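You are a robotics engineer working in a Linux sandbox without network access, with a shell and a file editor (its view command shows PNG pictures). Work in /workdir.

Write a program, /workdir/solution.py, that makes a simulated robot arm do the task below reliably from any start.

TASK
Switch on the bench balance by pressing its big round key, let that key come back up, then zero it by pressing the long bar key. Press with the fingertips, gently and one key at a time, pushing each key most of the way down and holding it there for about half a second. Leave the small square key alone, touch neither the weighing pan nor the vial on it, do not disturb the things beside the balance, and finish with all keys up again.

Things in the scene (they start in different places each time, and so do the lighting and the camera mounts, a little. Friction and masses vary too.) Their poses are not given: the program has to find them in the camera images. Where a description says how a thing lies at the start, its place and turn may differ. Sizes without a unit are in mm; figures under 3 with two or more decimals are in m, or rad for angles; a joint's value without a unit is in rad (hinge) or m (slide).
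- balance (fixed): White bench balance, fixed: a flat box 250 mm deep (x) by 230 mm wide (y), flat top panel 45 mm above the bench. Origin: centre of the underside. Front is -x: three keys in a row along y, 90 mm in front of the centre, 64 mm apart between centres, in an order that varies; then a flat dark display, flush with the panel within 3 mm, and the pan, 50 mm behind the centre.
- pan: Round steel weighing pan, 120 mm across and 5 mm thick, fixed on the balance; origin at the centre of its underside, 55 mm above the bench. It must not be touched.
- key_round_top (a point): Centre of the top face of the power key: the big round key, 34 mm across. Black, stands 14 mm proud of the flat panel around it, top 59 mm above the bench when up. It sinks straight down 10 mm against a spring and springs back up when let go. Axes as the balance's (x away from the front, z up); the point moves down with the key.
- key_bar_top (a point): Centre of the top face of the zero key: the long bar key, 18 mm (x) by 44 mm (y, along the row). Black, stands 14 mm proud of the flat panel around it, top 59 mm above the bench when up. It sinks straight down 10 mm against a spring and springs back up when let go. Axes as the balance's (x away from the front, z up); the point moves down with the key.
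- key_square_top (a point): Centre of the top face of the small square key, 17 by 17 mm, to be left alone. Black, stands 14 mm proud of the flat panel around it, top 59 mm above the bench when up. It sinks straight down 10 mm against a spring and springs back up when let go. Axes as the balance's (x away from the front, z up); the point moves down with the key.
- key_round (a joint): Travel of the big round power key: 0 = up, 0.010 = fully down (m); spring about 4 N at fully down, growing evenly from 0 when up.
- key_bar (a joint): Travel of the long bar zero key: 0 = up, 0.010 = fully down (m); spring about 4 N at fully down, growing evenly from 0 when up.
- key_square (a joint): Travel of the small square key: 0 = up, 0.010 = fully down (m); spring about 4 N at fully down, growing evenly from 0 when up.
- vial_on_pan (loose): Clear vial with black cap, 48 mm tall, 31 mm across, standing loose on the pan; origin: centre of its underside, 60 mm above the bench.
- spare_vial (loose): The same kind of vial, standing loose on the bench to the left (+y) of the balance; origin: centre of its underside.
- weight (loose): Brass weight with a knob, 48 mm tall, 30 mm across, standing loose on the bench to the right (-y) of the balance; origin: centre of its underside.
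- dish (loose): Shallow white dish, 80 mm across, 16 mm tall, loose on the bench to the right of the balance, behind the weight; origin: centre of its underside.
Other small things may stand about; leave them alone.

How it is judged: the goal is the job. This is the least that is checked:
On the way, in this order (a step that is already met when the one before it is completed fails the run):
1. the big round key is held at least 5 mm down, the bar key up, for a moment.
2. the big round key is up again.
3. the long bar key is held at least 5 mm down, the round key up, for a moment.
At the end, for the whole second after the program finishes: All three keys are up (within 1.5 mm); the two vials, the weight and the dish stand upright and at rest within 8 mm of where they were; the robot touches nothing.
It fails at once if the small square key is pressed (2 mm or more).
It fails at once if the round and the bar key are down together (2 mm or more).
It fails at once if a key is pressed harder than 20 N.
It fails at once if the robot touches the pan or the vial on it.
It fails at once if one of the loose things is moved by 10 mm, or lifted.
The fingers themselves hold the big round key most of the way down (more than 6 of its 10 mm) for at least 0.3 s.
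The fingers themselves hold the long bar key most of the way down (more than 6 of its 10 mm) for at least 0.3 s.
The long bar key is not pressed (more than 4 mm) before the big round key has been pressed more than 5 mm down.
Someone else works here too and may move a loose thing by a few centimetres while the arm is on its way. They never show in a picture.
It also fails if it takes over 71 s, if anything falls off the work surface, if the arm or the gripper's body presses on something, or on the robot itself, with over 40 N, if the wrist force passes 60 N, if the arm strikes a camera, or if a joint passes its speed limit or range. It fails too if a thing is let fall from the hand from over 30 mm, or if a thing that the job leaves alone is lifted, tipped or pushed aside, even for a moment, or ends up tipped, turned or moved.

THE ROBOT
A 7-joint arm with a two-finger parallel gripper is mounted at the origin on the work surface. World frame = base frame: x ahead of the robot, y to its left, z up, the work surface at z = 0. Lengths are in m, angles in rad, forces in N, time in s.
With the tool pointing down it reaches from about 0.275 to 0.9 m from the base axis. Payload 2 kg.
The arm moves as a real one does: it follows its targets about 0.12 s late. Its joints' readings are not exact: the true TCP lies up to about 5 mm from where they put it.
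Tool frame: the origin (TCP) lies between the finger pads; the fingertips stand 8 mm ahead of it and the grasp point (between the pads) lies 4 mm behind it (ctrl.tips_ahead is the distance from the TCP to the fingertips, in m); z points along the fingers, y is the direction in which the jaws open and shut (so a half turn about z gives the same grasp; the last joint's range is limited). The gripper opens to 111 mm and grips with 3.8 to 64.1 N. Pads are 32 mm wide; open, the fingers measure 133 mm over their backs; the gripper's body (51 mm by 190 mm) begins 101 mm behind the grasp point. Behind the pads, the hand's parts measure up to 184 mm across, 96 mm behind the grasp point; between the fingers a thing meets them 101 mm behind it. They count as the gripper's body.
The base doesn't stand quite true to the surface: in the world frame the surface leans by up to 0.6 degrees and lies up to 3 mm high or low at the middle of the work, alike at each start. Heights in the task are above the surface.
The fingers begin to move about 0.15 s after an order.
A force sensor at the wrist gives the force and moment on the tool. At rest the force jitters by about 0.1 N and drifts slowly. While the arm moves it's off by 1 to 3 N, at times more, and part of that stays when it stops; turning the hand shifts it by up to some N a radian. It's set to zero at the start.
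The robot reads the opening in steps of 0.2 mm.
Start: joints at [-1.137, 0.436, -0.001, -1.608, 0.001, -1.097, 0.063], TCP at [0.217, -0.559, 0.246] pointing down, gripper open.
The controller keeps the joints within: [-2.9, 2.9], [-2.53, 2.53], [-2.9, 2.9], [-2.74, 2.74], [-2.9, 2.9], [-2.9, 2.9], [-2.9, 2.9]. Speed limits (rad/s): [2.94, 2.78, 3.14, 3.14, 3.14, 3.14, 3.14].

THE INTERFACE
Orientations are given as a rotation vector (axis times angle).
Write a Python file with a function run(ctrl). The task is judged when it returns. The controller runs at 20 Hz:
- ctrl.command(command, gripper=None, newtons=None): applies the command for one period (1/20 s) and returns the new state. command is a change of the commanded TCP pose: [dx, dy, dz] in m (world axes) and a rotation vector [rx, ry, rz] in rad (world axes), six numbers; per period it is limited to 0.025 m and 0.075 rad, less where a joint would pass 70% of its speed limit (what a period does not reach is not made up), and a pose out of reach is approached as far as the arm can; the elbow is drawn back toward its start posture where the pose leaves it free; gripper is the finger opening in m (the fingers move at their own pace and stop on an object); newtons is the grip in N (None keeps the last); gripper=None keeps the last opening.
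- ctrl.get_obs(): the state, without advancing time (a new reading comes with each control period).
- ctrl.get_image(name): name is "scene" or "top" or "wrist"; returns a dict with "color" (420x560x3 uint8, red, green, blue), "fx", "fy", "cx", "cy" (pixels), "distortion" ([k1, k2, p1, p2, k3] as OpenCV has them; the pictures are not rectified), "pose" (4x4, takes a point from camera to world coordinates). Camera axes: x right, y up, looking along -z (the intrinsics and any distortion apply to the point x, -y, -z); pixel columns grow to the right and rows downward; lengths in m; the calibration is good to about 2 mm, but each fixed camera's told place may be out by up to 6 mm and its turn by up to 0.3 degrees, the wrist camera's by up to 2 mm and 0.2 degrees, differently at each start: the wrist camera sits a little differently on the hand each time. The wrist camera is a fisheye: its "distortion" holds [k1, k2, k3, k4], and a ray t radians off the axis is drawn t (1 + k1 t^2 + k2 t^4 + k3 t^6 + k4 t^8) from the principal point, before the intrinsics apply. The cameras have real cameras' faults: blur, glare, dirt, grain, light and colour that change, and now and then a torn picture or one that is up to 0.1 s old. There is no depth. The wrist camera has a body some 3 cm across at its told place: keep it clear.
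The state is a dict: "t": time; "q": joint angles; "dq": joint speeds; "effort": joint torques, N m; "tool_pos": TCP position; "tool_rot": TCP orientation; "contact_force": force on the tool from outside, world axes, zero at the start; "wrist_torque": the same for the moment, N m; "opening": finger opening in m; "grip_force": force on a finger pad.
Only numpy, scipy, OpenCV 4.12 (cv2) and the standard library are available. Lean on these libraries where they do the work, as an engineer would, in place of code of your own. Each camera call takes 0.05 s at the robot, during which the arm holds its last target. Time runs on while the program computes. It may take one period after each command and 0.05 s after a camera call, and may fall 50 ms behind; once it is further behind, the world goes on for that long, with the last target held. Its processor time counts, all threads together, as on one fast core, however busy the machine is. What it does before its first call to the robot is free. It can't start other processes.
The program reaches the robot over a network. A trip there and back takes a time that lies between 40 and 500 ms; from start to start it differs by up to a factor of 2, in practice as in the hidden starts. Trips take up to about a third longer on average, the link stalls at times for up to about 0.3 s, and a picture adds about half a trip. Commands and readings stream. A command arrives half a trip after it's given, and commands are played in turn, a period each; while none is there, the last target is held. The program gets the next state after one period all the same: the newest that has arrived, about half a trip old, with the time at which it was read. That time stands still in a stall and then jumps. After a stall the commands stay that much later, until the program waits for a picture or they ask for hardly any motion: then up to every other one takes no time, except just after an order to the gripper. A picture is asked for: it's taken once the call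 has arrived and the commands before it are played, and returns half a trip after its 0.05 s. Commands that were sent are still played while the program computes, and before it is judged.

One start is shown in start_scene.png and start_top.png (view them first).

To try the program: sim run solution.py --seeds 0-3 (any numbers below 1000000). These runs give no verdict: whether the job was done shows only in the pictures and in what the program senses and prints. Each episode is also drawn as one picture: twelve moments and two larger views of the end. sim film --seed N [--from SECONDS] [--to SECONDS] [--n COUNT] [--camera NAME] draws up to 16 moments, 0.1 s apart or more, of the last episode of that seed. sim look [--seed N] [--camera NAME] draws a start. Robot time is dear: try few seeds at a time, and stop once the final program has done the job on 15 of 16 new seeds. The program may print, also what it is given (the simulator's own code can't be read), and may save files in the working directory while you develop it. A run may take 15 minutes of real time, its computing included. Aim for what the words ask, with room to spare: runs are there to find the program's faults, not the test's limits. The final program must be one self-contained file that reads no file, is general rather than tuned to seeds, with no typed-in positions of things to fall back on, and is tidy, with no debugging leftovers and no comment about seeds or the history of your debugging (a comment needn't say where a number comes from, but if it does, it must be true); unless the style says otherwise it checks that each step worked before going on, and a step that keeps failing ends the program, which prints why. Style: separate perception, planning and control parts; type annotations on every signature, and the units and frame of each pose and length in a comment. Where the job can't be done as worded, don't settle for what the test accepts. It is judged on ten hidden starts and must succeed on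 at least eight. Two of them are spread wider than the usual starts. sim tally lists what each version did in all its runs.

View /workdir/start_scene.png

View /workdir/start_top.png

```bash
cd /workdir; ls -la; sim --help; sim run --help; sim look --help; sim film --help; python3 -V; nproc
```

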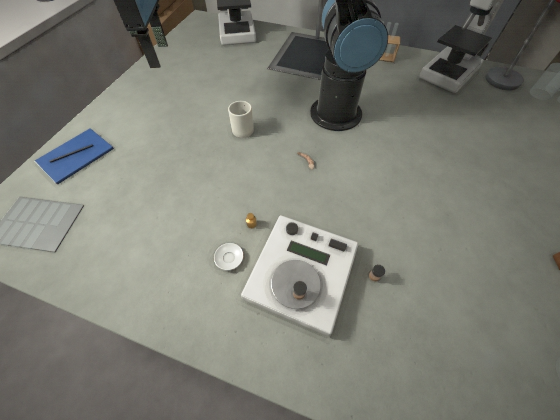

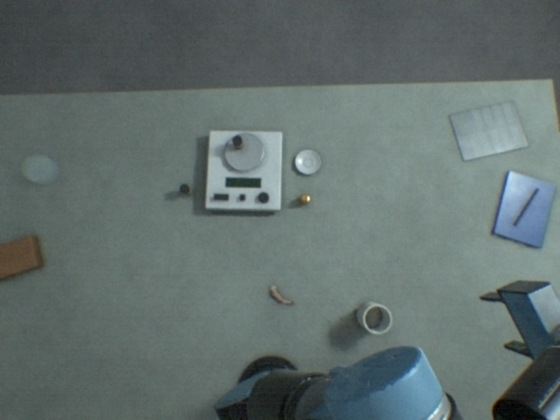

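```text
total 544
drwxr-xr-x  3 agent agent   4096 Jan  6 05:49 .
drwxr-xr-x 23 root  root    4096 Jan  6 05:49 ..
drwxr-xr-x  2 agent agent   4096 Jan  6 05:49 pics
-rw-r--r--  1 agent agent 290004 Jan  1  1970 start_scene.png
-rw-r--r--  1 agent agent 251610 Jan  1  1970 start_top.png
usage: sim [-h] {run,look,film,tally} ...

positional arguments:
  {run,look,film,tally}

options:
  -h, --help            show this help message and exit
usage: sim run [-h] [--seeds SEEDS] [--film] program

positional arguments:
  program

options:
  -h, --help     show this help message and exit
  --seeds SEEDS
  --film
usage: sim look [-h] [--seed SEED] [--camera CAMERA]

options:
  -h, --help       show this help message and exit
  --seed SEED
  --camera CAMERA
usage: sim film [-h] [--seed SEED] [--from START] [--to STOP] [--n N]
                [--camera CAMERA]

options:
  -h, --help       show this help message and exit
  --seed SEED
  --from START
  --to STOP
  --n N
  --camera CAMERA
Python 3.13.15
4
```

```bash
cd /workdir; mkdir -p data; cat > probe.py <<'E'
import numpy as np, cv2, pickle, time
def run(ctrl):
    o=ctrl.get_obs(); print(o, ctrl.tips_ahead, [a for a in dir(ctrl) if not a.startswith('_')])
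    d={}
    for n in ['top','scene','wrist']:
        im=ctrl.get_image(n); d[n]=im
        print(n,{k:v for k,v in im.items() if k!='color'}, ctrl.get_obs()['t'])
    d['obs']=ctrl.get_obs()
    pickle.dump(d,open('data/p_%d.pkl'%(time.time()*1000%1e9),'wb'))
E
sim run probe.py --seeds 0; ls data pics; sim look --seed 1 --camera top;  sim look --seed 2 --camera wrist
```

```text
seed 0: ran (3.49 s)
  peaks (forces smoothed over 0.04 s; joint_speed as a share of its limit): {'wrist_N': 0.03, 'joint_speed': 0.0}
  printed:
    {'t': 0.0, 'q': array([-1.13660276e+00,  4.36971833e-01, -1.12177799e-03, -1.60899966e+00,
            7.21867517e-04, -1.09712501e+00,  6.30092314e-02]), 'dq': array([-0.00274001, -0.00116734, -0.00214154, -0.00043807,  0.00132172,
            0.00479153,  0.00062665]), 'effort': array([-1.04547031e-01, -3.92717707e+01, -2.10726691e+00,  1.38526064e+01,
           -7.02657556e-01, -1.85575615e-02,  9.15322164e-03]), 'tool_pos': array([ 0.21676729, -0.55897213,  0.24576042]), 'tool_rot': array([-2.59126384e+00,  1.77460265e+00,  1.89381662e-03]), 'contact_force': array([0., 0., 0.]), 'wrist_torque': array([-0.00172556, -0.00111616, -0.00259552]), 'grip_force': 0.0, 'opening': 0.111241} 0.008 ['MotionError', 'command', 'get_image', 'get_obs', 'tips_ahead']
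    top {'fx': 383.55333333333334, 'fy': 383.55333333333334, 'cx': 279.5, 'cy': 209.5, 'distortion': array([-0.05,  0.06,  0.  ,  0.  ,  0.  ]), 'pose': array([[ 1.09239856e-02,  9.84683708e-01, -1.74007649e-01,
             3.31645041e-01],
           [-9.99939590e-01,  1.09692882e-02, -7.01384535e-04,
            -4.97648740e-02],
           [ 1.21809813e-03,  1.74004799e-01,  9.84744051e-01,
             1.20487266e+00],
           [ 0.00000000e+00,  0.00000000e+00,  0.00000000e+00,
             1.00000000e+00]])} 0.5
    scene {'fx': 286.9611111111111, 'fy': 286.9611111111111, 'cx': 279.5, 'cy': 209.5, 'distortion': array([-0.0058,  0.0002,  0.    ,  0.    ,  0.    ]), 'pose': array([[-0.33657914, -0.80041774,  0.49603016,  0.93354928],
           [ 0.94164319, -0.28875074,  0.1730061 ,  0.0893189 ],
           [ 0.00475192,  0.52531367,  0.85089539,  0.7604029 ],
           [ 0.        ,  0.        ,  0.        ,  1.        ]])} 1.2667
    wrist {'fx': 151.34583333333333, 'fy': 151.34583333333333, 'cx': 279.5, 'cy': 209.5, 'distortion': array([ 0.1158, -0.0274,  0.    ,  0.    ]), 'pose': array([[-9.32172033e-01,  3.49877828e-01,  9.29559433e-02,
             2.48435826e-01],
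           [-3.62014991e-01, -9.01390927e-01, -2.37570081e-01,
            -6.32585302e-01],
           [ 6.69140064e-04, -2.55107630e-01,  9.66912431e-01,
             4.36325721e-01],
           [ 0.00000000e+00,  0.00000000e+00,  0.00000000e+00,
             1.00000000e+00]])} 1.925
1 run
data:
p_214610417.pkl

pics:
picture: /workdir/pics/look_1.png
picture: /workdir/pics/look_2.png
```

View /workdir/pics/look_1.png

View /workdir/pics/look_2.png

```bash
cd /workdir; for s in 3 4 5 6 7 8 9 10 11 12 13 14; do sim look --seed $s --camera top; done; ls pics; sim tally; python3 -c "
import pickle,glob,numpy as np
from scipy.spatial.transform import Rotation as R
d=pickle.load(open(glob.glob('data/p_*')[0],'rb'))
o=d['obs'];T=np.eye(4);T[:3,:3]=R.from_rotvec(o['tool_rot']).as_matrix();T[:3,3]=o['tool_pos']
print(T.round(3));print((np.linalg.inv(T)@d['wrist']['pose']).round(4))"
```

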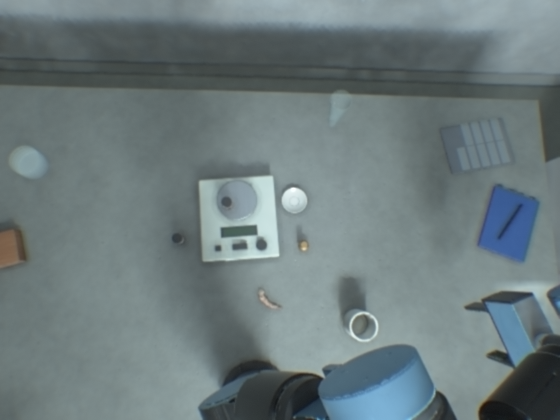

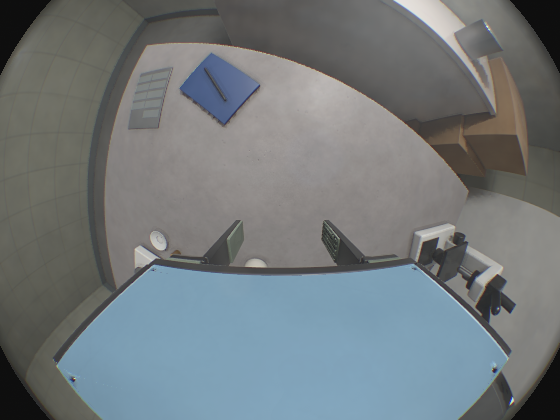

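```text
picture: /workdir/pics/look_3.png
picture: /workdir/pics/look_4.png
picture: /workdir/pics/look_5.png
picture: /workdir/pics/look_6.png
picture: /workdir/pics/look_7.png
picture: /workdir/pics/look_8.png
picture: /workdir/pics/look_9.png
picture: /workdir/pics/look_10.png
picture: /workdir/pics/look_11.png
picture: /workdir/pics/look_12.png
picture: /workdir/pics/look_13.png
picture: /workdir/pics/look_14.png
look_1.png
look_10.png
look_11.png
look_12.png
look_13.png
look_14.png
look_2.png
look_3.png
look_4.png
look_5.png
look_6.png
look_7.png
look_8.png
look_9.png
version 1, probe.py: 1 runs, on seeds 0; peak wrist force 0 N, highest fall 0 mm, largest shift of a thing to be left alone 0 mm
The program as it stands hasn't run.
[[ 0.361 -0.932 -0.     0.217]
 [-0.932 -0.361  0.001 -0.559]
 [-0.001 -0.    -1.     0.246]
 [ 0.     0.     0.     1.   ]]
[[ 6.000e-04  9.673e-01  2.537e-01  7.980e-02]
 [ 1.000e+00 -4.000e-04 -9.000e-04 -2.900e-03]
 [-7.000e-04  2.537e-01 -9.673e-01 -1.907e-01]
 [ 0.000e+00  0.000e+00  0.000e+00  1.000e+00]]
```

```bash
cd /workdir; python3 -c "
import cv2,numpy as np
ims=[cv2.imread(f'pics/look_{i}.png') for i in range(3,15)]
cv2.imwrite('data/m.png',np.vstack([np.hstack(ims[i:i+3]) for i in range(0,12,3)]))"
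```

View /workdir/data/m.png

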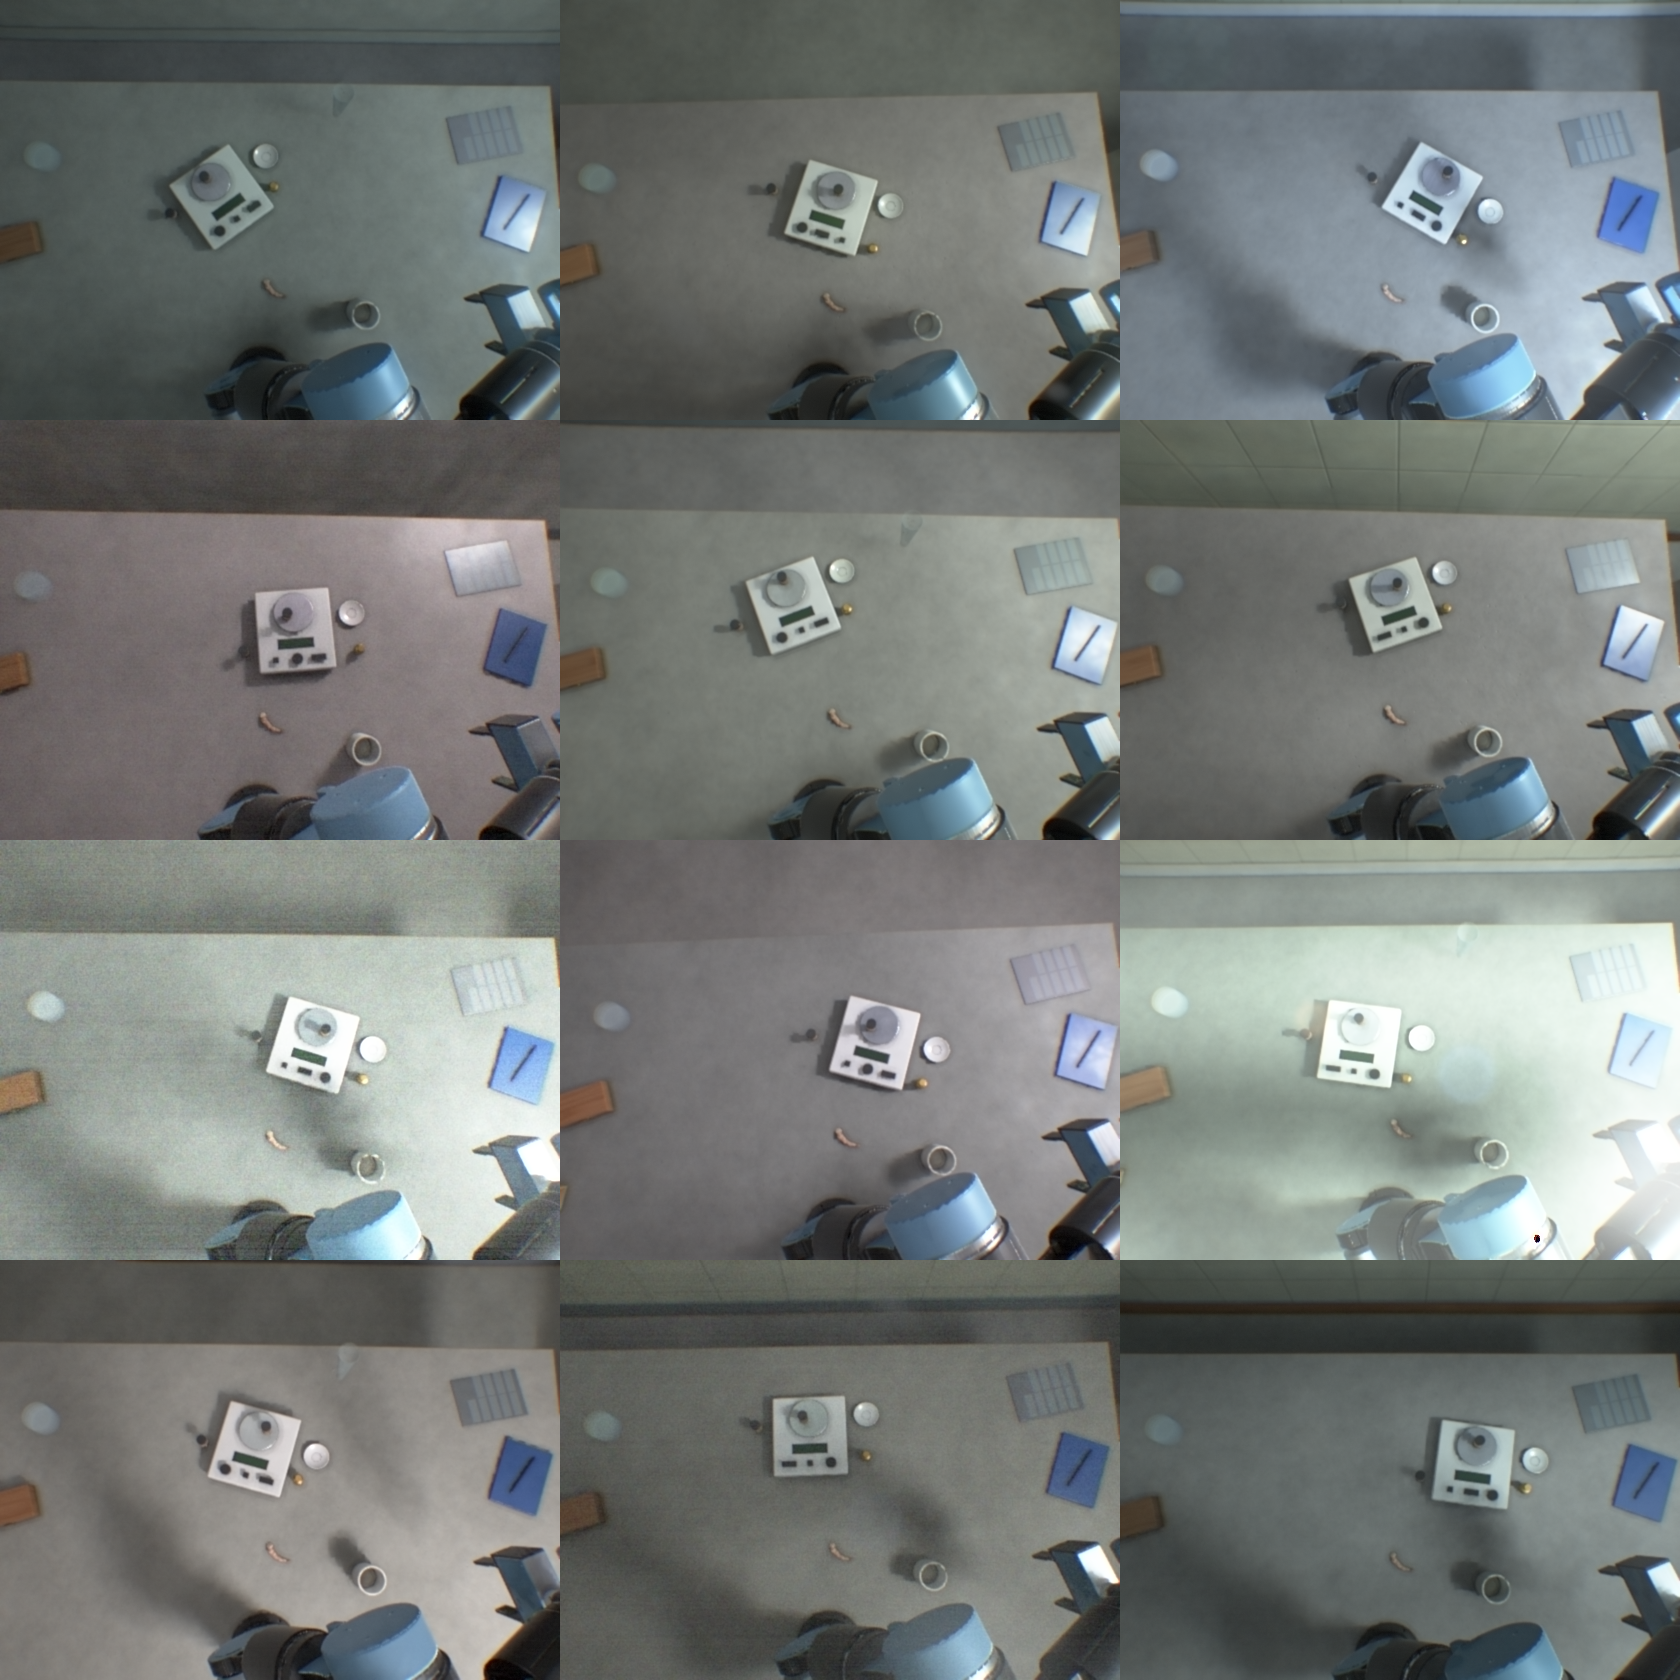

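```bash
cd /workdir; cat > t1.py <<'E'
import pickle,glob,numpy as np,cv2
d=pickle.load(open(glob.glob('data/p_*')[0],'rb'))
def proj(im,P):
    T=np.linalg.inv(im['pose']);p=(P@T[:3,:3].T+T[:3,3])*[1,-1,-1]
    K=np.array([[im['fx'],0,im['cx']],[0,im['fy'],im['cy']],[0,0,1]])
    return cv2.projectPoints(p,np.zeros(3),np.zeros(3),K,im['distortion'])[0][:,0]
X,Y=np.meshgrid(np.arange(.4,.8,.0005),np.arange(-.15,.25,.0005),indexing='ij')
o=[]
for n in['top','scene']:
    uv=proj(d[n],np.c_[X.ravel(),Y.ravel(),np.full(X.size,.045)]).reshape(*X.shape,2).astype('f')
    o.append(cv2.remap(d[n]['color'],uv,None,cv2.INTER_CUBIC)[...,::-1])
cv2.imwrite('data/m.png',np.hstack(o))
E
python3 t1.py
```

View /workdir/data/m.png

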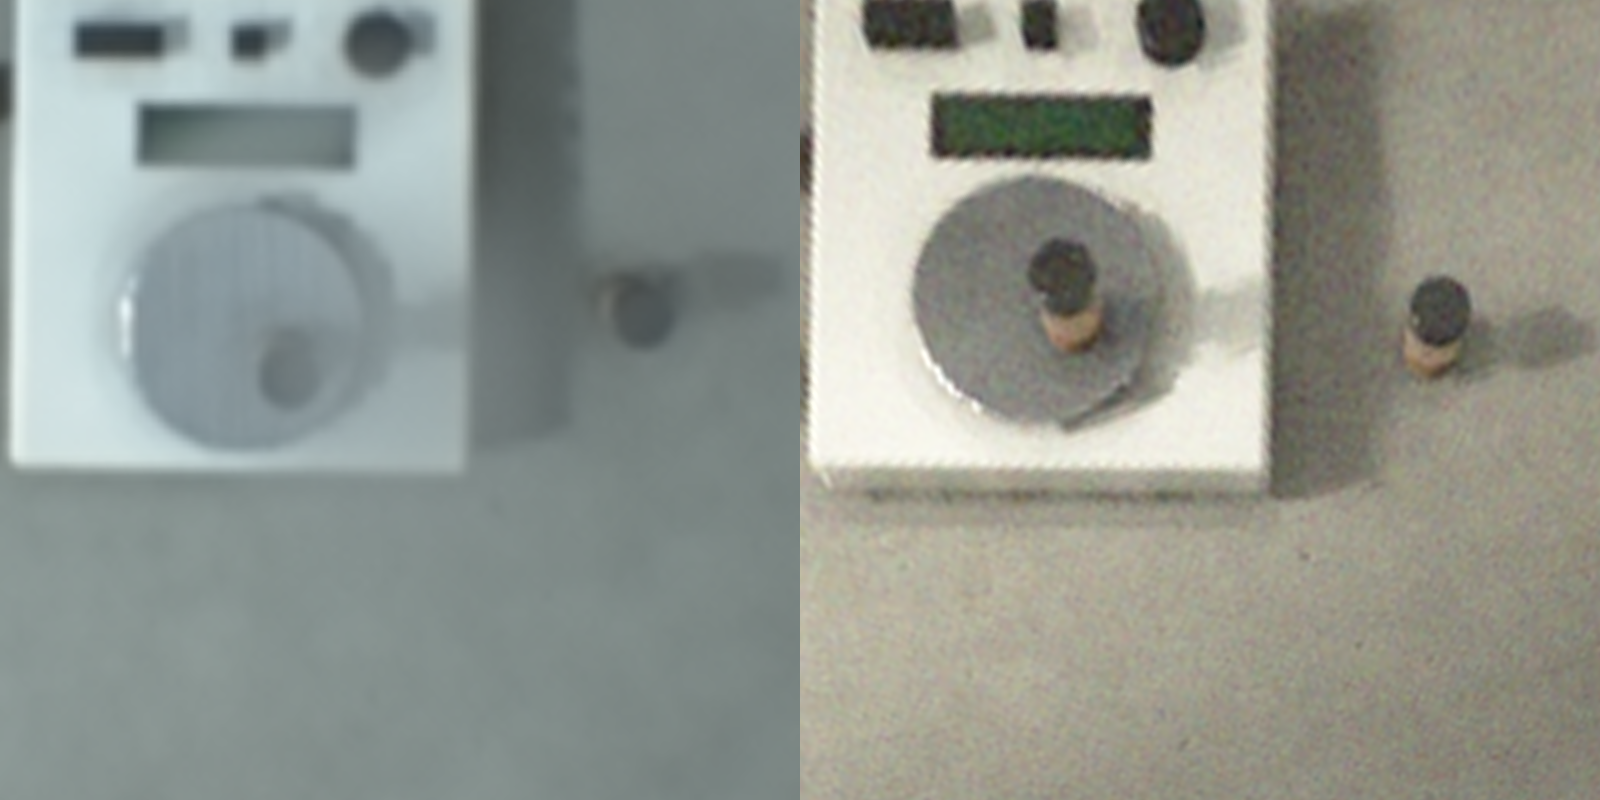

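```bash
cd /workdir; cat > ex1.py <<'E'
import numpy as np, cv2, pickle, time, itertools
from scipy.spatial.transform import Rotation as R
def proj(im,P,fish):
    T=np.linalg.inv(im['pose']);p=(P@T[:3,:3].T+T[:3,3])*[1,-1,-1]
    K=np.array([[im['fx'],0,im['cx']],[0,im['fy'],im['cy']],[0,0,1]])
    if fish: return cv2.fisheye.projectPoints(p[None],np.zeros(3),np.zeros(3),K,im['distortion'])[0][0]
    return cv2.projectPoints(p,np.zeros(3),np.zeros(3),K,im['distortion'])[0][:,0]
def plan(im,fish,xs,ys,z):
    X,Y=np.meshgrid(xs,ys,indexing='ij')
    uv=proj(im,np.c_[X.ravel(),Y.ravel(),np.full(X.size,z)],fish).reshape(*X.shape,2).astype('f')
    return cv2.remap(cv2.cvtColor(im['color'],cv2.COLOR_RGB2GRAY).astype('f'),uv,None,cv2.INTER_LINEAR,borderMode=cv2.BORDER_REPLICATE)
def tmpl(yaw,res):
    a=np.arange(-.18,.1801,res/2)[:-1];X,Y=np.meshgrid(a,a,indexing='ij');c,s=np.cos(yaw),np.sin(yaw)
    x,y=c*X+s*Y,-s*X+c*Y
    t=np.full(x.shape,.55,'f');t[(abs(x)<.125)&(abs(y)<.115)]=1
    t[np.hypot(x-.05,y)<.06]=.65;t[(abs(x+.042)<.016)&(abs(y)<.055)]=.2
    for k in(-1,0,1):t[(abs(x+.09)<.011)&(abs(y-k*.064)<.015)]=.2
    return cv2.resize(t,None,fx=.5,fy=.5,interpolation=cv2.INTER_AREA)
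def hp(a): return cv2.GaussianBlur(a,(0,0),1)-cv2.GaussianBlur(a,(0,0),5)
def coarse(ims):
    res=.004;xs=np.arange(.1,1.05,res);ys=np.arange(-.6,.6,res)
    P=[hp(plan(i,False,xs,ys,.05)) for i in ims];best=(-1,)
    for yaw in np.radians(np.arange(-90,91,3)):
        t=hp(tmpl(yaw,res));S=sum(cv2.matchTemplate(p,t,cv2.TM_CCOEFF_NORMED) for p in P)/len(P)
        _,m,_,(j,i)=cv2.minMaxLoc(S)
        if m>best[0]:best=(m,xs[i]+.18,ys[j]+.18,yaw)
    return best
def run(ctrl):
    L=[];D={'log':L,'ims':[]}
    o=ctrl.get_obs();st={'p':o['tool_pos'].copy(),'r':R.from_rotvec(o['tool_rot']),'tag':''}
    def step(p,r,**k):
        o=ctrl.command(np.r_[p-st['p'],(r*st['r'].inv()).as_rotvec()],**k);st['p']=p;st['r']=r;L.append((st['tag'],p,o));return o
    def wait(n):
        for _ in range(n):o=step(st['p'],st['r'])
        return o
    def move(p,r,T):
        p0,r0=st['p'],st['r'];w=(r*r0.inv()).as_rotvec();n=int(T*20)
        for i in range(1,n+1):
            s=(1-np.cos(np.pi*i/n))/2;step(p0+s*(p-p0),R.from_rotvec(w*s)*r0)
    ims=[ctrl.get_image(n) for n in('top','scene')];D['fixed']=ims
    t=time.process_time();m,x,y,yaw=coarse(ims);print(m,x,y,yaw,time.process_time()-t);D['coarse']=(x,y,yaw)
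    B=R.from_euler('z',yaw);r=B*R.from_euler('x',np.pi);W=lambda a,b,z:np.array([x,y,0])+B.apply([a,b,z])
    step(st['p'],st['r'],gripper=0.0,newtons=10)
    move(W(-.13,0,.245),r,4);
    for z in(.16,.11):
        move(W(-.13,0,z),r,1.5);o=wait(15);print(o['t'],o['tool_pos']-st['p'],o['contact_force'],o['opening']);D['ims'].append(ctrl.get_image('wrist'))
    im=D['ims'][-1];A=[]
    for k in(-1,0,1):
        c=W(-.09,k*.064,0);a=np.arange(-.03,.03,.001);p=plan(im,True,c[0]+a,c[1]+a,.055);mk=p<(p.min()+np.percentile(p,80))/2
        n,l,s,ce=cv2.connectedComponentsWithStats(mk.astype('u1'));i=1+np.argmin(np.hypot(*(ce[1:]-30).T))
        A.append((s[i,4],c[0]+a[0]+ce[i,1]*.001,c[1]+a[0]+ce[i,0]*.001))
    print(A);_,kx,ky=max(A)
    move(np.array([kx,ky,.09]),r,1.5);wait(15);D['ims'].append(ctrl.get_image('wrist'))
    for tag,v,lo in(('slow',.003,.0585),('fast',.008,.0585)):
        st['tag']=tag;f0=wait(10)['contact_force'][2]
        while st['p'][2]>lo-.004:
            o=step(st['p']-[0,0,v/20],r)
            if o['contact_force'][2]-f0>(5 if tag=='slow' else 3):break
        wait(20);D['ims'].append(ctrl.get_image('wrist'))
        while st['p'][2]<.08:step(st['p']+[0,0,v/20],r)
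        wait(15)
    pickle.dump(D,open('data/e_%d.pkl'%(time.time()%1e6),'wb'))
E
sim run ex1.py --seeds 3-4; ls data pics
cat > pl.py <<'E'
import pickle,glob,numpy as np,cv2
try:
    import matplotlib; print('mpl')
except Exception as e: print(e)
o=[np.hstack([i['color'][...,::-1] for i in pickle.load(open(f,'rb'))['ims'][:4]]) for f in sorted(glob.glob('data/e_*'))]
cv2.imwrite('data/m.png',np.vstack(o))
E
python3 pl.py
```

View /workdir/data/m.png

```text
seed 3: ran (48.22 s, 0.14 s of it while the program computed)
  peaks (forces smoothed over 0.04 s; joint_speed as a share of its limit): {'wrist_N': 39.11, 'joint_speed': 0.16}
  printed:
    0.7675348520278931 0.5600000000000003 0.1320000000000005 0.6283185307179586 0.36300513300000004
    7.6083 [-0.00074963 -0.00072399  0.00048437] [-0.35102812 -0.30967749 -0.45944912] 0.000398
    10.5417 [-0.0002348  -0.00053851  0.0006177 ] [-0.50555233  0.01780744 -0.06641074] 0.000398
    [(np.int32(1310), np.float64(0.5289937495537366), np.float64(0.029122239653681305)), (np.int32(493), np.float64(0.49001605671315157), np.float64(0.08114395204012825)), (np.int32(1029), np.float64(0.45189382951988666), np.float64(0.12990168218343162))]
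seed 4: ran (45.13 s, 0.17 s of it while the program computed)
  peaks (forces smoothed over 0.04 s; joint_speed as a share of its limit): {'wrist_N': 26.54, 'joint_speed': 0.15}
  printed:
    0.7905558347702026 0.5640000000000003 -0.03199999999999964 -0.3141592653589793 0.389081294
    7.2917 [-0.00019851 -0.00052682  0.00086933] [ 0.86750607 -0.23561153  0.2096517 ] 0.000398
    10.0667 [-0.00011899 -0.00048122  0.00071623] [ 0.45628568 -0.35834836 -0.12673304] 0.000398
    [(np.int32(585), np.float64(0.465607313072927), np.float64(-0.0611398482329049)), (np.int32(1079), np.float64(0.4865430043582743), np.float64(-0.0034340682819726243)), (np.int32(1044), np.float64(0.5077270203305212), np.float64(0.054146579486827044))]
seed 3 drawn, picture: /workdir/pics/film_3_3.png
seed 4 drawn, picture: /workdir/pics/film_3_4.png
2 run
data:
e_214829.pkl
e_214832.pkl
m.png
p_214610417.pkl

pics:
film_3_3.png
film_3_4.png
look_1.png
look_10.png
look_11.png
look_12.png
look_13.png
look_14.png
look_2.png
look_3.png
look_4.png
look_5.png
look_6.png
look_7.png
look_8.png
look_9.png
No module named 'matplotlib'
```

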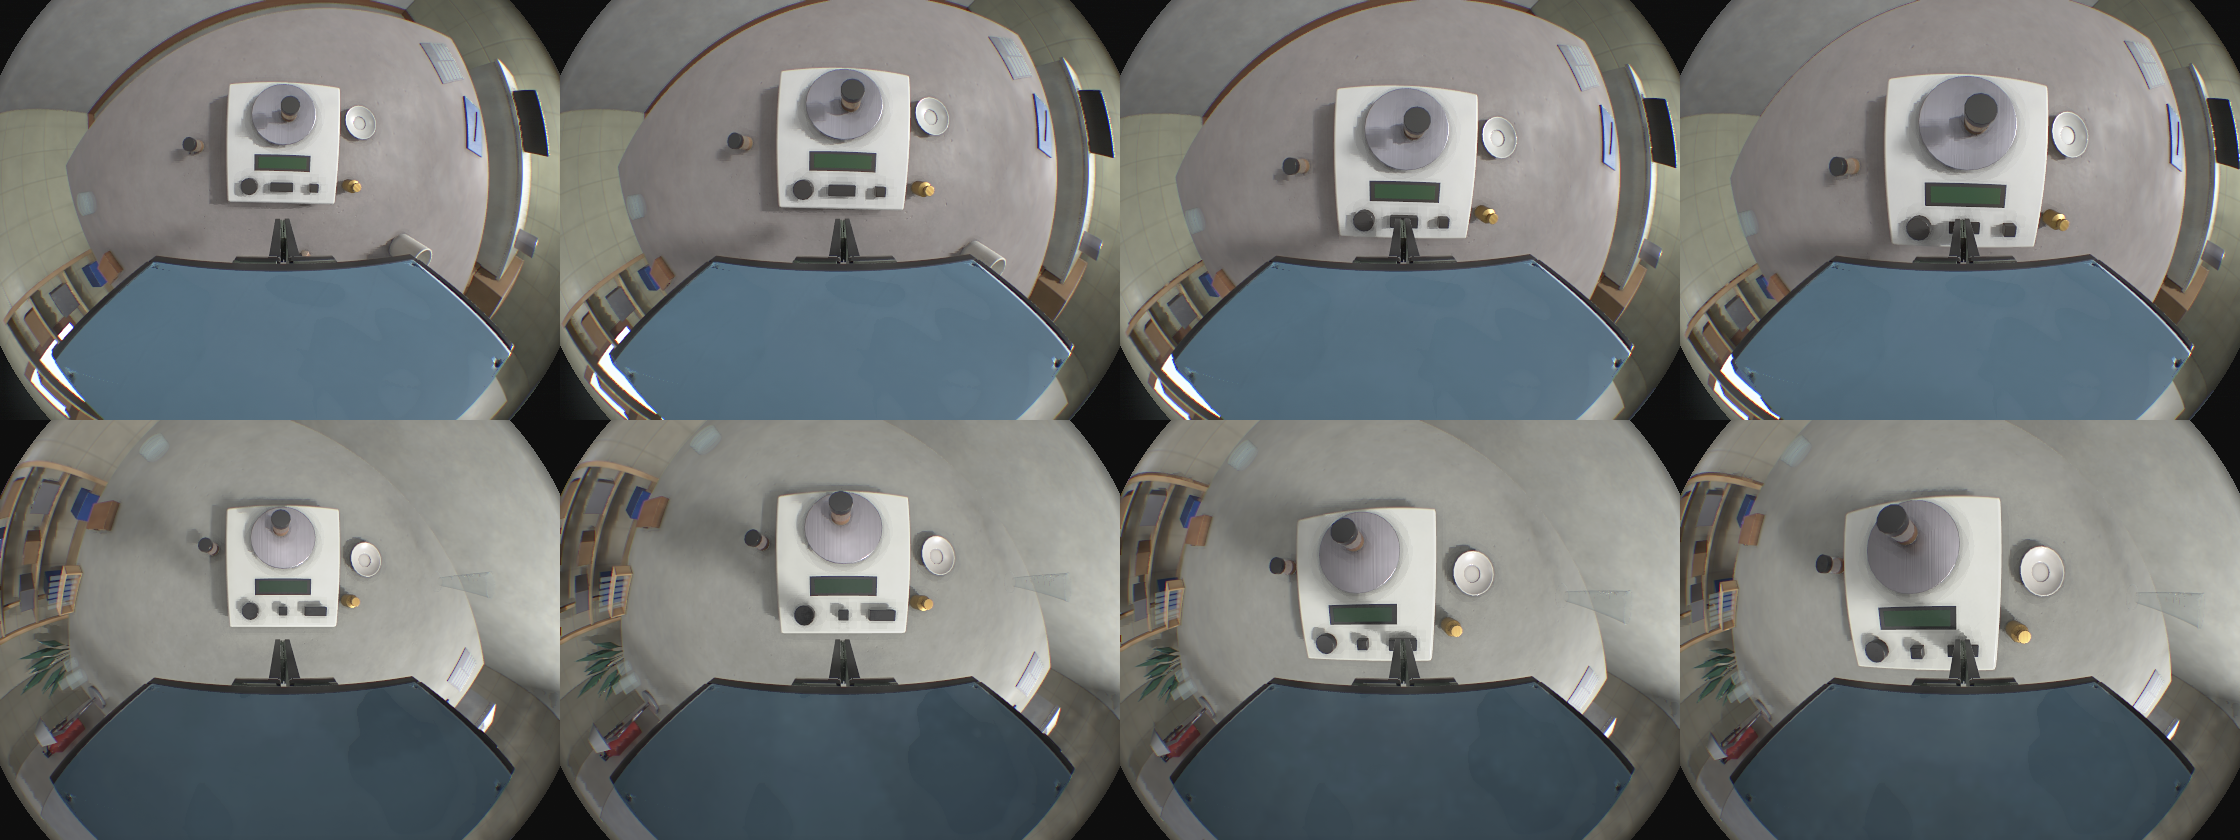

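```bash
cd /workdir; cat > pl.py <<'E'
import pickle,glob,numpy as np,cv2
rows=[]
for f in sorted(glob.glob('data/e_*')):
    L=pickle.load(open(f,'rb'))['log'];row=[]
    for tag in('slow','fast'):
        im=np.full((600,900,3),255,'u1');l=[x for x in L if x[0]==tag]
        for F in range(-2,9):cv2.line(im,(0,480-F*50),(900,480-F*50),(220,220,220));cv2.putText(im,str(F),(0,480-F*50),0,.4,0)
        for z in range(50,92,2):cv2.line(im,((z-50)*20,0),((z-50)*20,600),(220,220,220));cv2.putText(im,str(z),((z-50)*20,590),0,.4,0)
        k=np.argmin([x[2]['tool_pos'][2] for x in l])
        for i,(_,p,o) in enumerate(l):cv2.circle(im,(int((o['tool_pos'][2]*1e3-50)*20),int(480-o['contact_force'][2]*50)),2,(0,0,255) if i<=k else (255,0,0),-1)
        row.append(im)
        if tag=='slow':
          for _,p,o in l[max(0,k-100):k+30:3]:print('%.2f cmd %.2f z %.2f'%(o['t'],p[2]*1e3,o['tool_pos'][2]*1e3),((o['tool_pos']-p)[:2]*1e3).round(2),o['contact_force'].round(2),o['wrist_torque'].round(3))
    rows.append(np.hstack(row));print()
cv2.imwrite('data/m.png',np.vstack(rows))
E
python3 pl.py
```

View /workdir/data/m.png

```text
21.58 cmd 66.60 z 68.56 [ 0.11 -0.46] [-0.28  0.33  0.4 ] [ 0.017 -0.008 -0.004]
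21.72 cmd 66.15 z 68.17 [ 0.13 -0.45] [0.09 0.31 0.34] [ 0.012 -0.003  0.002]
21.84 cmd 65.70 z 67.79 [ 0.12 -0.46] [0.07 0.31 0.76] [ 0.008 -0.007 -0.005]
21.98 cmd 65.25 z 67.40 [ 0.13 -0.46] [0.23 0.08 1.07] [0.007 0.006 0.002]
22.18 cmd 64.80 z 66.81 [ 0.13 -0.45] [ 0.36 -0.09  0.84] [ 0.005  0.002 -0.005]
22.27 cmd 64.35 z 66.53 [ 0.13 -0.44] [0.51 0.13 0.96] [ 0.008 -0.001 -0.003]
22.49 cmd 63.90 z 65.86 [ 0.13 -0.45] [0.18 0.21 1.55] [-0.013  0.017 -0.005]
22.63 cmd 63.45 z 65.44 [ 0.14 -0.45] [ 0.08 -0.1   1.54] [-0.021  0.016 -0.007]
22.76 cmd 63.00 z 65.07 [ 0.14 -0.45] [-0.17 -0.02  1.44] [-0.021  0.008 -0.002]
22.94 cmd 62.55 z 64.52 [ 0.14 -0.45] [ 0.45 -0.28  1.5 ] [-0.028  0.013  0.004]
23.02 cmd 62.10 z 64.27 [ 0.15 -0.44] [0.59 0.09 1.83] [-0.028  0.012  0.001]
23.23 cmd 61.65 z 63.64 [ 0.14 -0.44] [ 0.22 -0.05  2.34] [-0.034  0.017  0.001]
23.36 cmd 61.20 z 63.27 [ 0.15 -0.44] [ 0.03 -0.15  2.5 ] [-0.031  0.023 -0.004]
23.48 cmd 60.75 z 62.90 [ 0.14 -0.44] [ 0.09 -0.19  2.69] [-0.023  0.021 -0.003]
23.68 cmd 60.30 z 62.31 [ 0.16 -0.44] [ 0.1  -0.25  2.8 ] [-0.023  0.021 -0.001]
23.84 cmd 59.85 z 61.83 [ 0.15 -0.43] [ 0.07 -0.1   2.79] [-0.013  0.012  0.004]
23.98 cmd 59.40 z 61.44 [ 0.16 -0.44] [ 0.01 -0.2   2.86] [-0.005  0.017  0.   ]
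24.12 cmd 58.95 z 61.01 [ 0.16 -0.44] [-0.01 -0.2   3.26] [ 0.005  0.012 -0.005]
24.23 cmd 58.50 z 60.67 [ 0.16 -0.43] [ 0.02 -0.23  3.44] [0.049 0.001 0.005]
24.43 cmd 58.05 z 60.07 [ 0.17 -0.46] [0.31 1.37 3.39] [0.382 0.006 0.011]
24.57 cmd 57.60 z 59.66 [ 0.16 -0.48] [0.15 2.01 3.69] [0.441 0.004 0.017]
24.72 cmd 57.15 z 59.19 [ 0.17 -0.47] [0.35 1.62 4.08] [ 0.388 -0.003  0.013]
24.84 cmd 56.70 z 58.82 [ 0.17 -0.47] [0.25 1.75 3.87] [ 0.416 -0.008  0.014]
25.04 cmd 56.25 z 58.29 [ 0.18 -0.46] [-0.57  2.18 10.9 ] [0.517 0.109 0.002]
25.18 cmd 56.25 z 58.26 [ 0.19 -0.46] [-1.2   2.21 14.32] [0.538 0.273 0.   ]
25.34 cmd 56.25 z 58.19 [ 0.2  -0.46] [-2.54  2.82 22.47] [ 0.64   0.533 -0.01 ]
25.44 cmd 56.25 z 58.15 [ 0.19 -0.46] [-2.84  2.8  26.2 ] [ 0.684  0.635 -0.005]
25.63 cmd 56.25 z 58.16 [ 0.2  -0.46] [-2.78  2.7  26.53] [ 0.63   0.668 -0.005]
25.77 cmd 56.25 z 58.16 [ 0.2  -0.46] [-2.96  2.58 26.27] [ 0.6    0.658 -0.009]
25.93 cmd 56.25 z 58.16 [ 0.2  -0.46] [-3.03  2.38 26.41] [ 0.569  0.655 -0.008]
26.53 cmd 56.40 z 58.15 [ 0.2  -0.45] [-2.89  2.13 26.29] [ 0.478  0.648 -0.012]
26.64 cmd 56.85 z 58.16 [ 0.21 -0.45] [-3.12  2.06 26.36] [ 0.485  0.649 -0.017]
26.76 cmd 57.30 z 58.16 [ 0.21 -0.45] [-2.81  2.16 26.24] [ 0.485  0.634 -0.02 ]
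26.98 cmd 57.75 z 58.16 [ 0.2  -0.45] [-2.8   2.12 26.33] [ 0.486  0.642 -0.017]
27.12 cmd 58.20 z 58.17 [ 0.2  -0.44] [-2.81  2.15 25.97] [ 0.474  0.646 -0.015]
27.23 cmd 58.65 z 58.18 [ 0.2  -0.45] [-2.17  1.79 23.45] [ 0.372  0.498 -0.007]
27.42 cmd 59.10 z 58.23 [ 0.18 -0.44] [-1.15  0.79 17.44] [ 0.19   0.259 -0.004]
27.58 cmd 59.55 z 58.29 [ 0.17 -0.44] [-0.11  0.41 11.56] [ 0.054  0.032 -0.009]
27.73 cmd 60.00 z 58.36 [ 0.16 -0.42] [ 0.8  -0.22  4.86] [-0.074 -0.175 -0.006]
27.88 cmd 60.45 z 58.68 [ 0.14 -0.44] [2.04 0.43 3.94] [ 0.098 -0.463  0.001]
28.02 cmd 60.90 z 59.73 [ 0.14 -0.48] [1.97 1.36 3.63] [ 0.345 -0.412  0.02 ]
28.18 cmd 61.35 z 60.63 [ 0.12 -0.47] [1.49 1.01 2.96] [ 0.268 -0.41   0.013]
28.32 cmd 61.80 z 61.16 [ 0.12 -0.45] [1.99 0.27 2.45] [ 0.194 -0.426  0.013]
28.48 cmd 62.25 z 61.70 [ 0.11 -0.46] [2.09 0.04 2.43] [ 0.122 -0.443  0.016]

22.23 cmd 68.25 z 70.91 [ 0.12 -0.46] [-0.22 -0.18 -0.16] [ 0.006 -0.001 -0.005]
22.38 cmd 67.80 z 70.46 [ 0.12 -0.46] [-0.16  0.17 -0.08] [-0.001  0.     0.006]
22.45 cmd 67.35 z 70.24 [ 0.12 -0.46] [-0.47 -0.12  0.1 ] [ 0.006 -0.004  0.004]
22.63 cmd 66.90 z 69.69 [ 0.12 -0.46] [-0.13 -0.08  0.03] [ 0.003 -0.003 -0.002]
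22.77 cmd 66.45 z 69.29 [ 0.12 -0.46] [-0.03 -0.03 -0.21] [-0.001  0.001  0.001]
22.92 cmd 66.00 z 68.84 [ 0.12 -0.46] [-0.16  0.07  0.01] [0.009 0.002 0.005]
23.07 cmd 65.55 z 68.39 [ 0.12 -0.47] [ 0.15  0.1  -0.16] [ 0.002 -0.001  0.001]
23.21 cmd 65.10 z 67.98 [ 0.13 -0.47] [0.04 0.01 0.14] [ 0.008  0.004 -0.003]
23.36 cmd 64.65 z 67.53 [ 0.13 -0.46] [ 0.27 -0.01  0.21] [0.013 0.009 0.003]
23.51 cmd 64.20 z 67.09 [ 0.13 -0.45] [-0.09 -0.08  0.16] [0.013 0.013 0.001]
23.70 cmd 63.75 z 66.51 [ 0.14 -0.46] [-0.22  0.19  0.57] [ 0.023  0.02  -0.002]
23.87 cmd 63.30 z 66.01 [ 0.13 -0.46] [-0.18  0.27  0.98] [ 0.022  0.027 -0.   ]
23.96 cmd 62.85 z 65.74 [ 0.14 -0.45] [-0.39  0.12  0.96] [ 0.029  0.025 -0.004]
24.11 cmd 62.40 z 65.29 [ 0.14 -0.46] [-0.31  0.18  1.12] [ 0.022  0.037 -0.   ]
24.24 cmd 61.95 z 64.89 [ 0.14 -0.47] [-0.49  0.41  1.39] [ 0.037  0.039 -0.   ]
24.39 cmd 61.50 z 64.44 [ 0.15 -0.46] [-0.34  0.49  1.37] [0.04  0.042 0.004]
24.61 cmd 61.05 z 63.79 [ 0.15 -0.45] [-0.5   0.41  1.71] [0.034 0.05  0.006]
24.74 cmd 60.60 z 63.39 [ 0.15 -0.46] [-0.58  0.04  1.82] [ 0.037  0.046 -0.011]
24.88 cmd 60.15 z 62.96 [ 0.16 -0.46] [-0.73  0.31  1.8 ] [ 0.053  0.051 -0.005]
25.07 cmd 59.70 z 62.42 [ 0.15 -0.47] [-0.37  0.46  2.21] [0.046 0.051 0.01 ]
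25.18 cmd 59.25 z 62.09 [ 0.16 -0.45] [-0.74  0.56  2.22] [0.045 0.047 0.002]
25.30 cmd 58.80 z 61.72 [ 0.16 -0.46] [-0.6   0.56  2.47] [0.06  0.05  0.013]
25.46 cmd 58.35 z 61.24 [ 0.15 -0.46] [-0.69  0.47  2.6 ] [0.06  0.051 0.005]
25.62 cmd 57.90 z 60.77 [ 0.16 -0.46] [-0.4   0.34  2.64] [ 0.063  0.054 -0.002]
25.78 cmd 57.45 z 60.27 [ 0.17 -0.45] [-0.5   0.48  3.2 ] [0.053 0.048 0.001]
25.95 cmd 57.00 z 59.77 [ 0.16 -0.45] [-0.39  0.44  3.08] [0.063 0.04  0.004]
26.12 cmd 56.55 z 59.27 [ 0.17 -0.45] [-0.56  0.36  3.31] [0.054 0.047 0.013]
26.22 cmd 56.10 z 58.97 [ 0.17 -0.45] [-0.38  0.45  3.3 ] [ 0.053  0.035 -0.   ]
26.32 cmd 55.65 z 58.65 [ 0.17 -0.45] [-0.42  0.46  3.64] [ 0.062  0.038 -0.005]
26.49 cmd 55.50 z 58.47 [ 0.19 -0.46] [-1.35  0.69 10.98] [0.104 0.262 0.001]
26.68 cmd 55.50 z 58.40 [ 0.2  -0.48] [-2.57  1.94 18.09] [ 0.372  0.525 -0.   ]
26.87 cmd 55.50 z 58.33 [ 0.21 -0.48] [-3.67  2.6  25.72] [0.545 0.818 0.001]
27.02 cmd 55.50 z 58.28 [ 0.2  -0.49] [-4.73  3.04 31.72] [ 0.607  1.037 -0.01 ]
27.16 cmd 55.50 z 58.26 [ 0.22 -0.48] [-5.46  2.93 33.96] [ 0.663  1.228 -0.019]
27.29 cmd 55.50 z 58.27 [ 0.22 -0.48] [-5.22  2.84 33.84] [ 0.602  1.175 -0.019]
27.47 cmd 55.50 z 58.27 [ 0.21 -0.49] [-4.94  2.92 33.35] [ 0.618  1.147 -0.014]
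28.45 cmd 55.95 z 58.27 [ 0.21 -0.48] [-5.02  2.79 32.76] [ 0.609  1.146 -0.016]
28.57 cmd 56.40 z 58.28 [ 0.21 -0.49] [-4.82  2.79 32.78] [ 0.606  1.14  -0.012]
28.75 cmd 56.85 z 58.28 [ 0.22 -0.48] [-4.82  2.81 32.84] [ 0.608  1.147 -0.019]
28.88 cmd 57.30 z 58.27 [ 0.21 -0.49] [-5.03  2.7  32.84] [ 0.605  1.143 -0.014]
29.03 cmd 57.75 z 58.27 [ 0.21 -0.48] [-5.34  2.45 32.48] [ 0.587  1.223 -0.011]
29.18 cmd 58.20 z 58.30 [ 0.21 -0.48] [-4.68  2.47 29.43] [ 0.576  1.071 -0.008]
29.32 cmd 58.65 z 58.32 [ 0.21 -0.49] [-4.12  2.67 27.07] [ 0.531  0.897 -0.014]
29.49 cmd 59.10 z 58.34 [ 0.2  -0.48] [-3.52  2.42 25.03] [ 0.49   0.745 -0.011]
```

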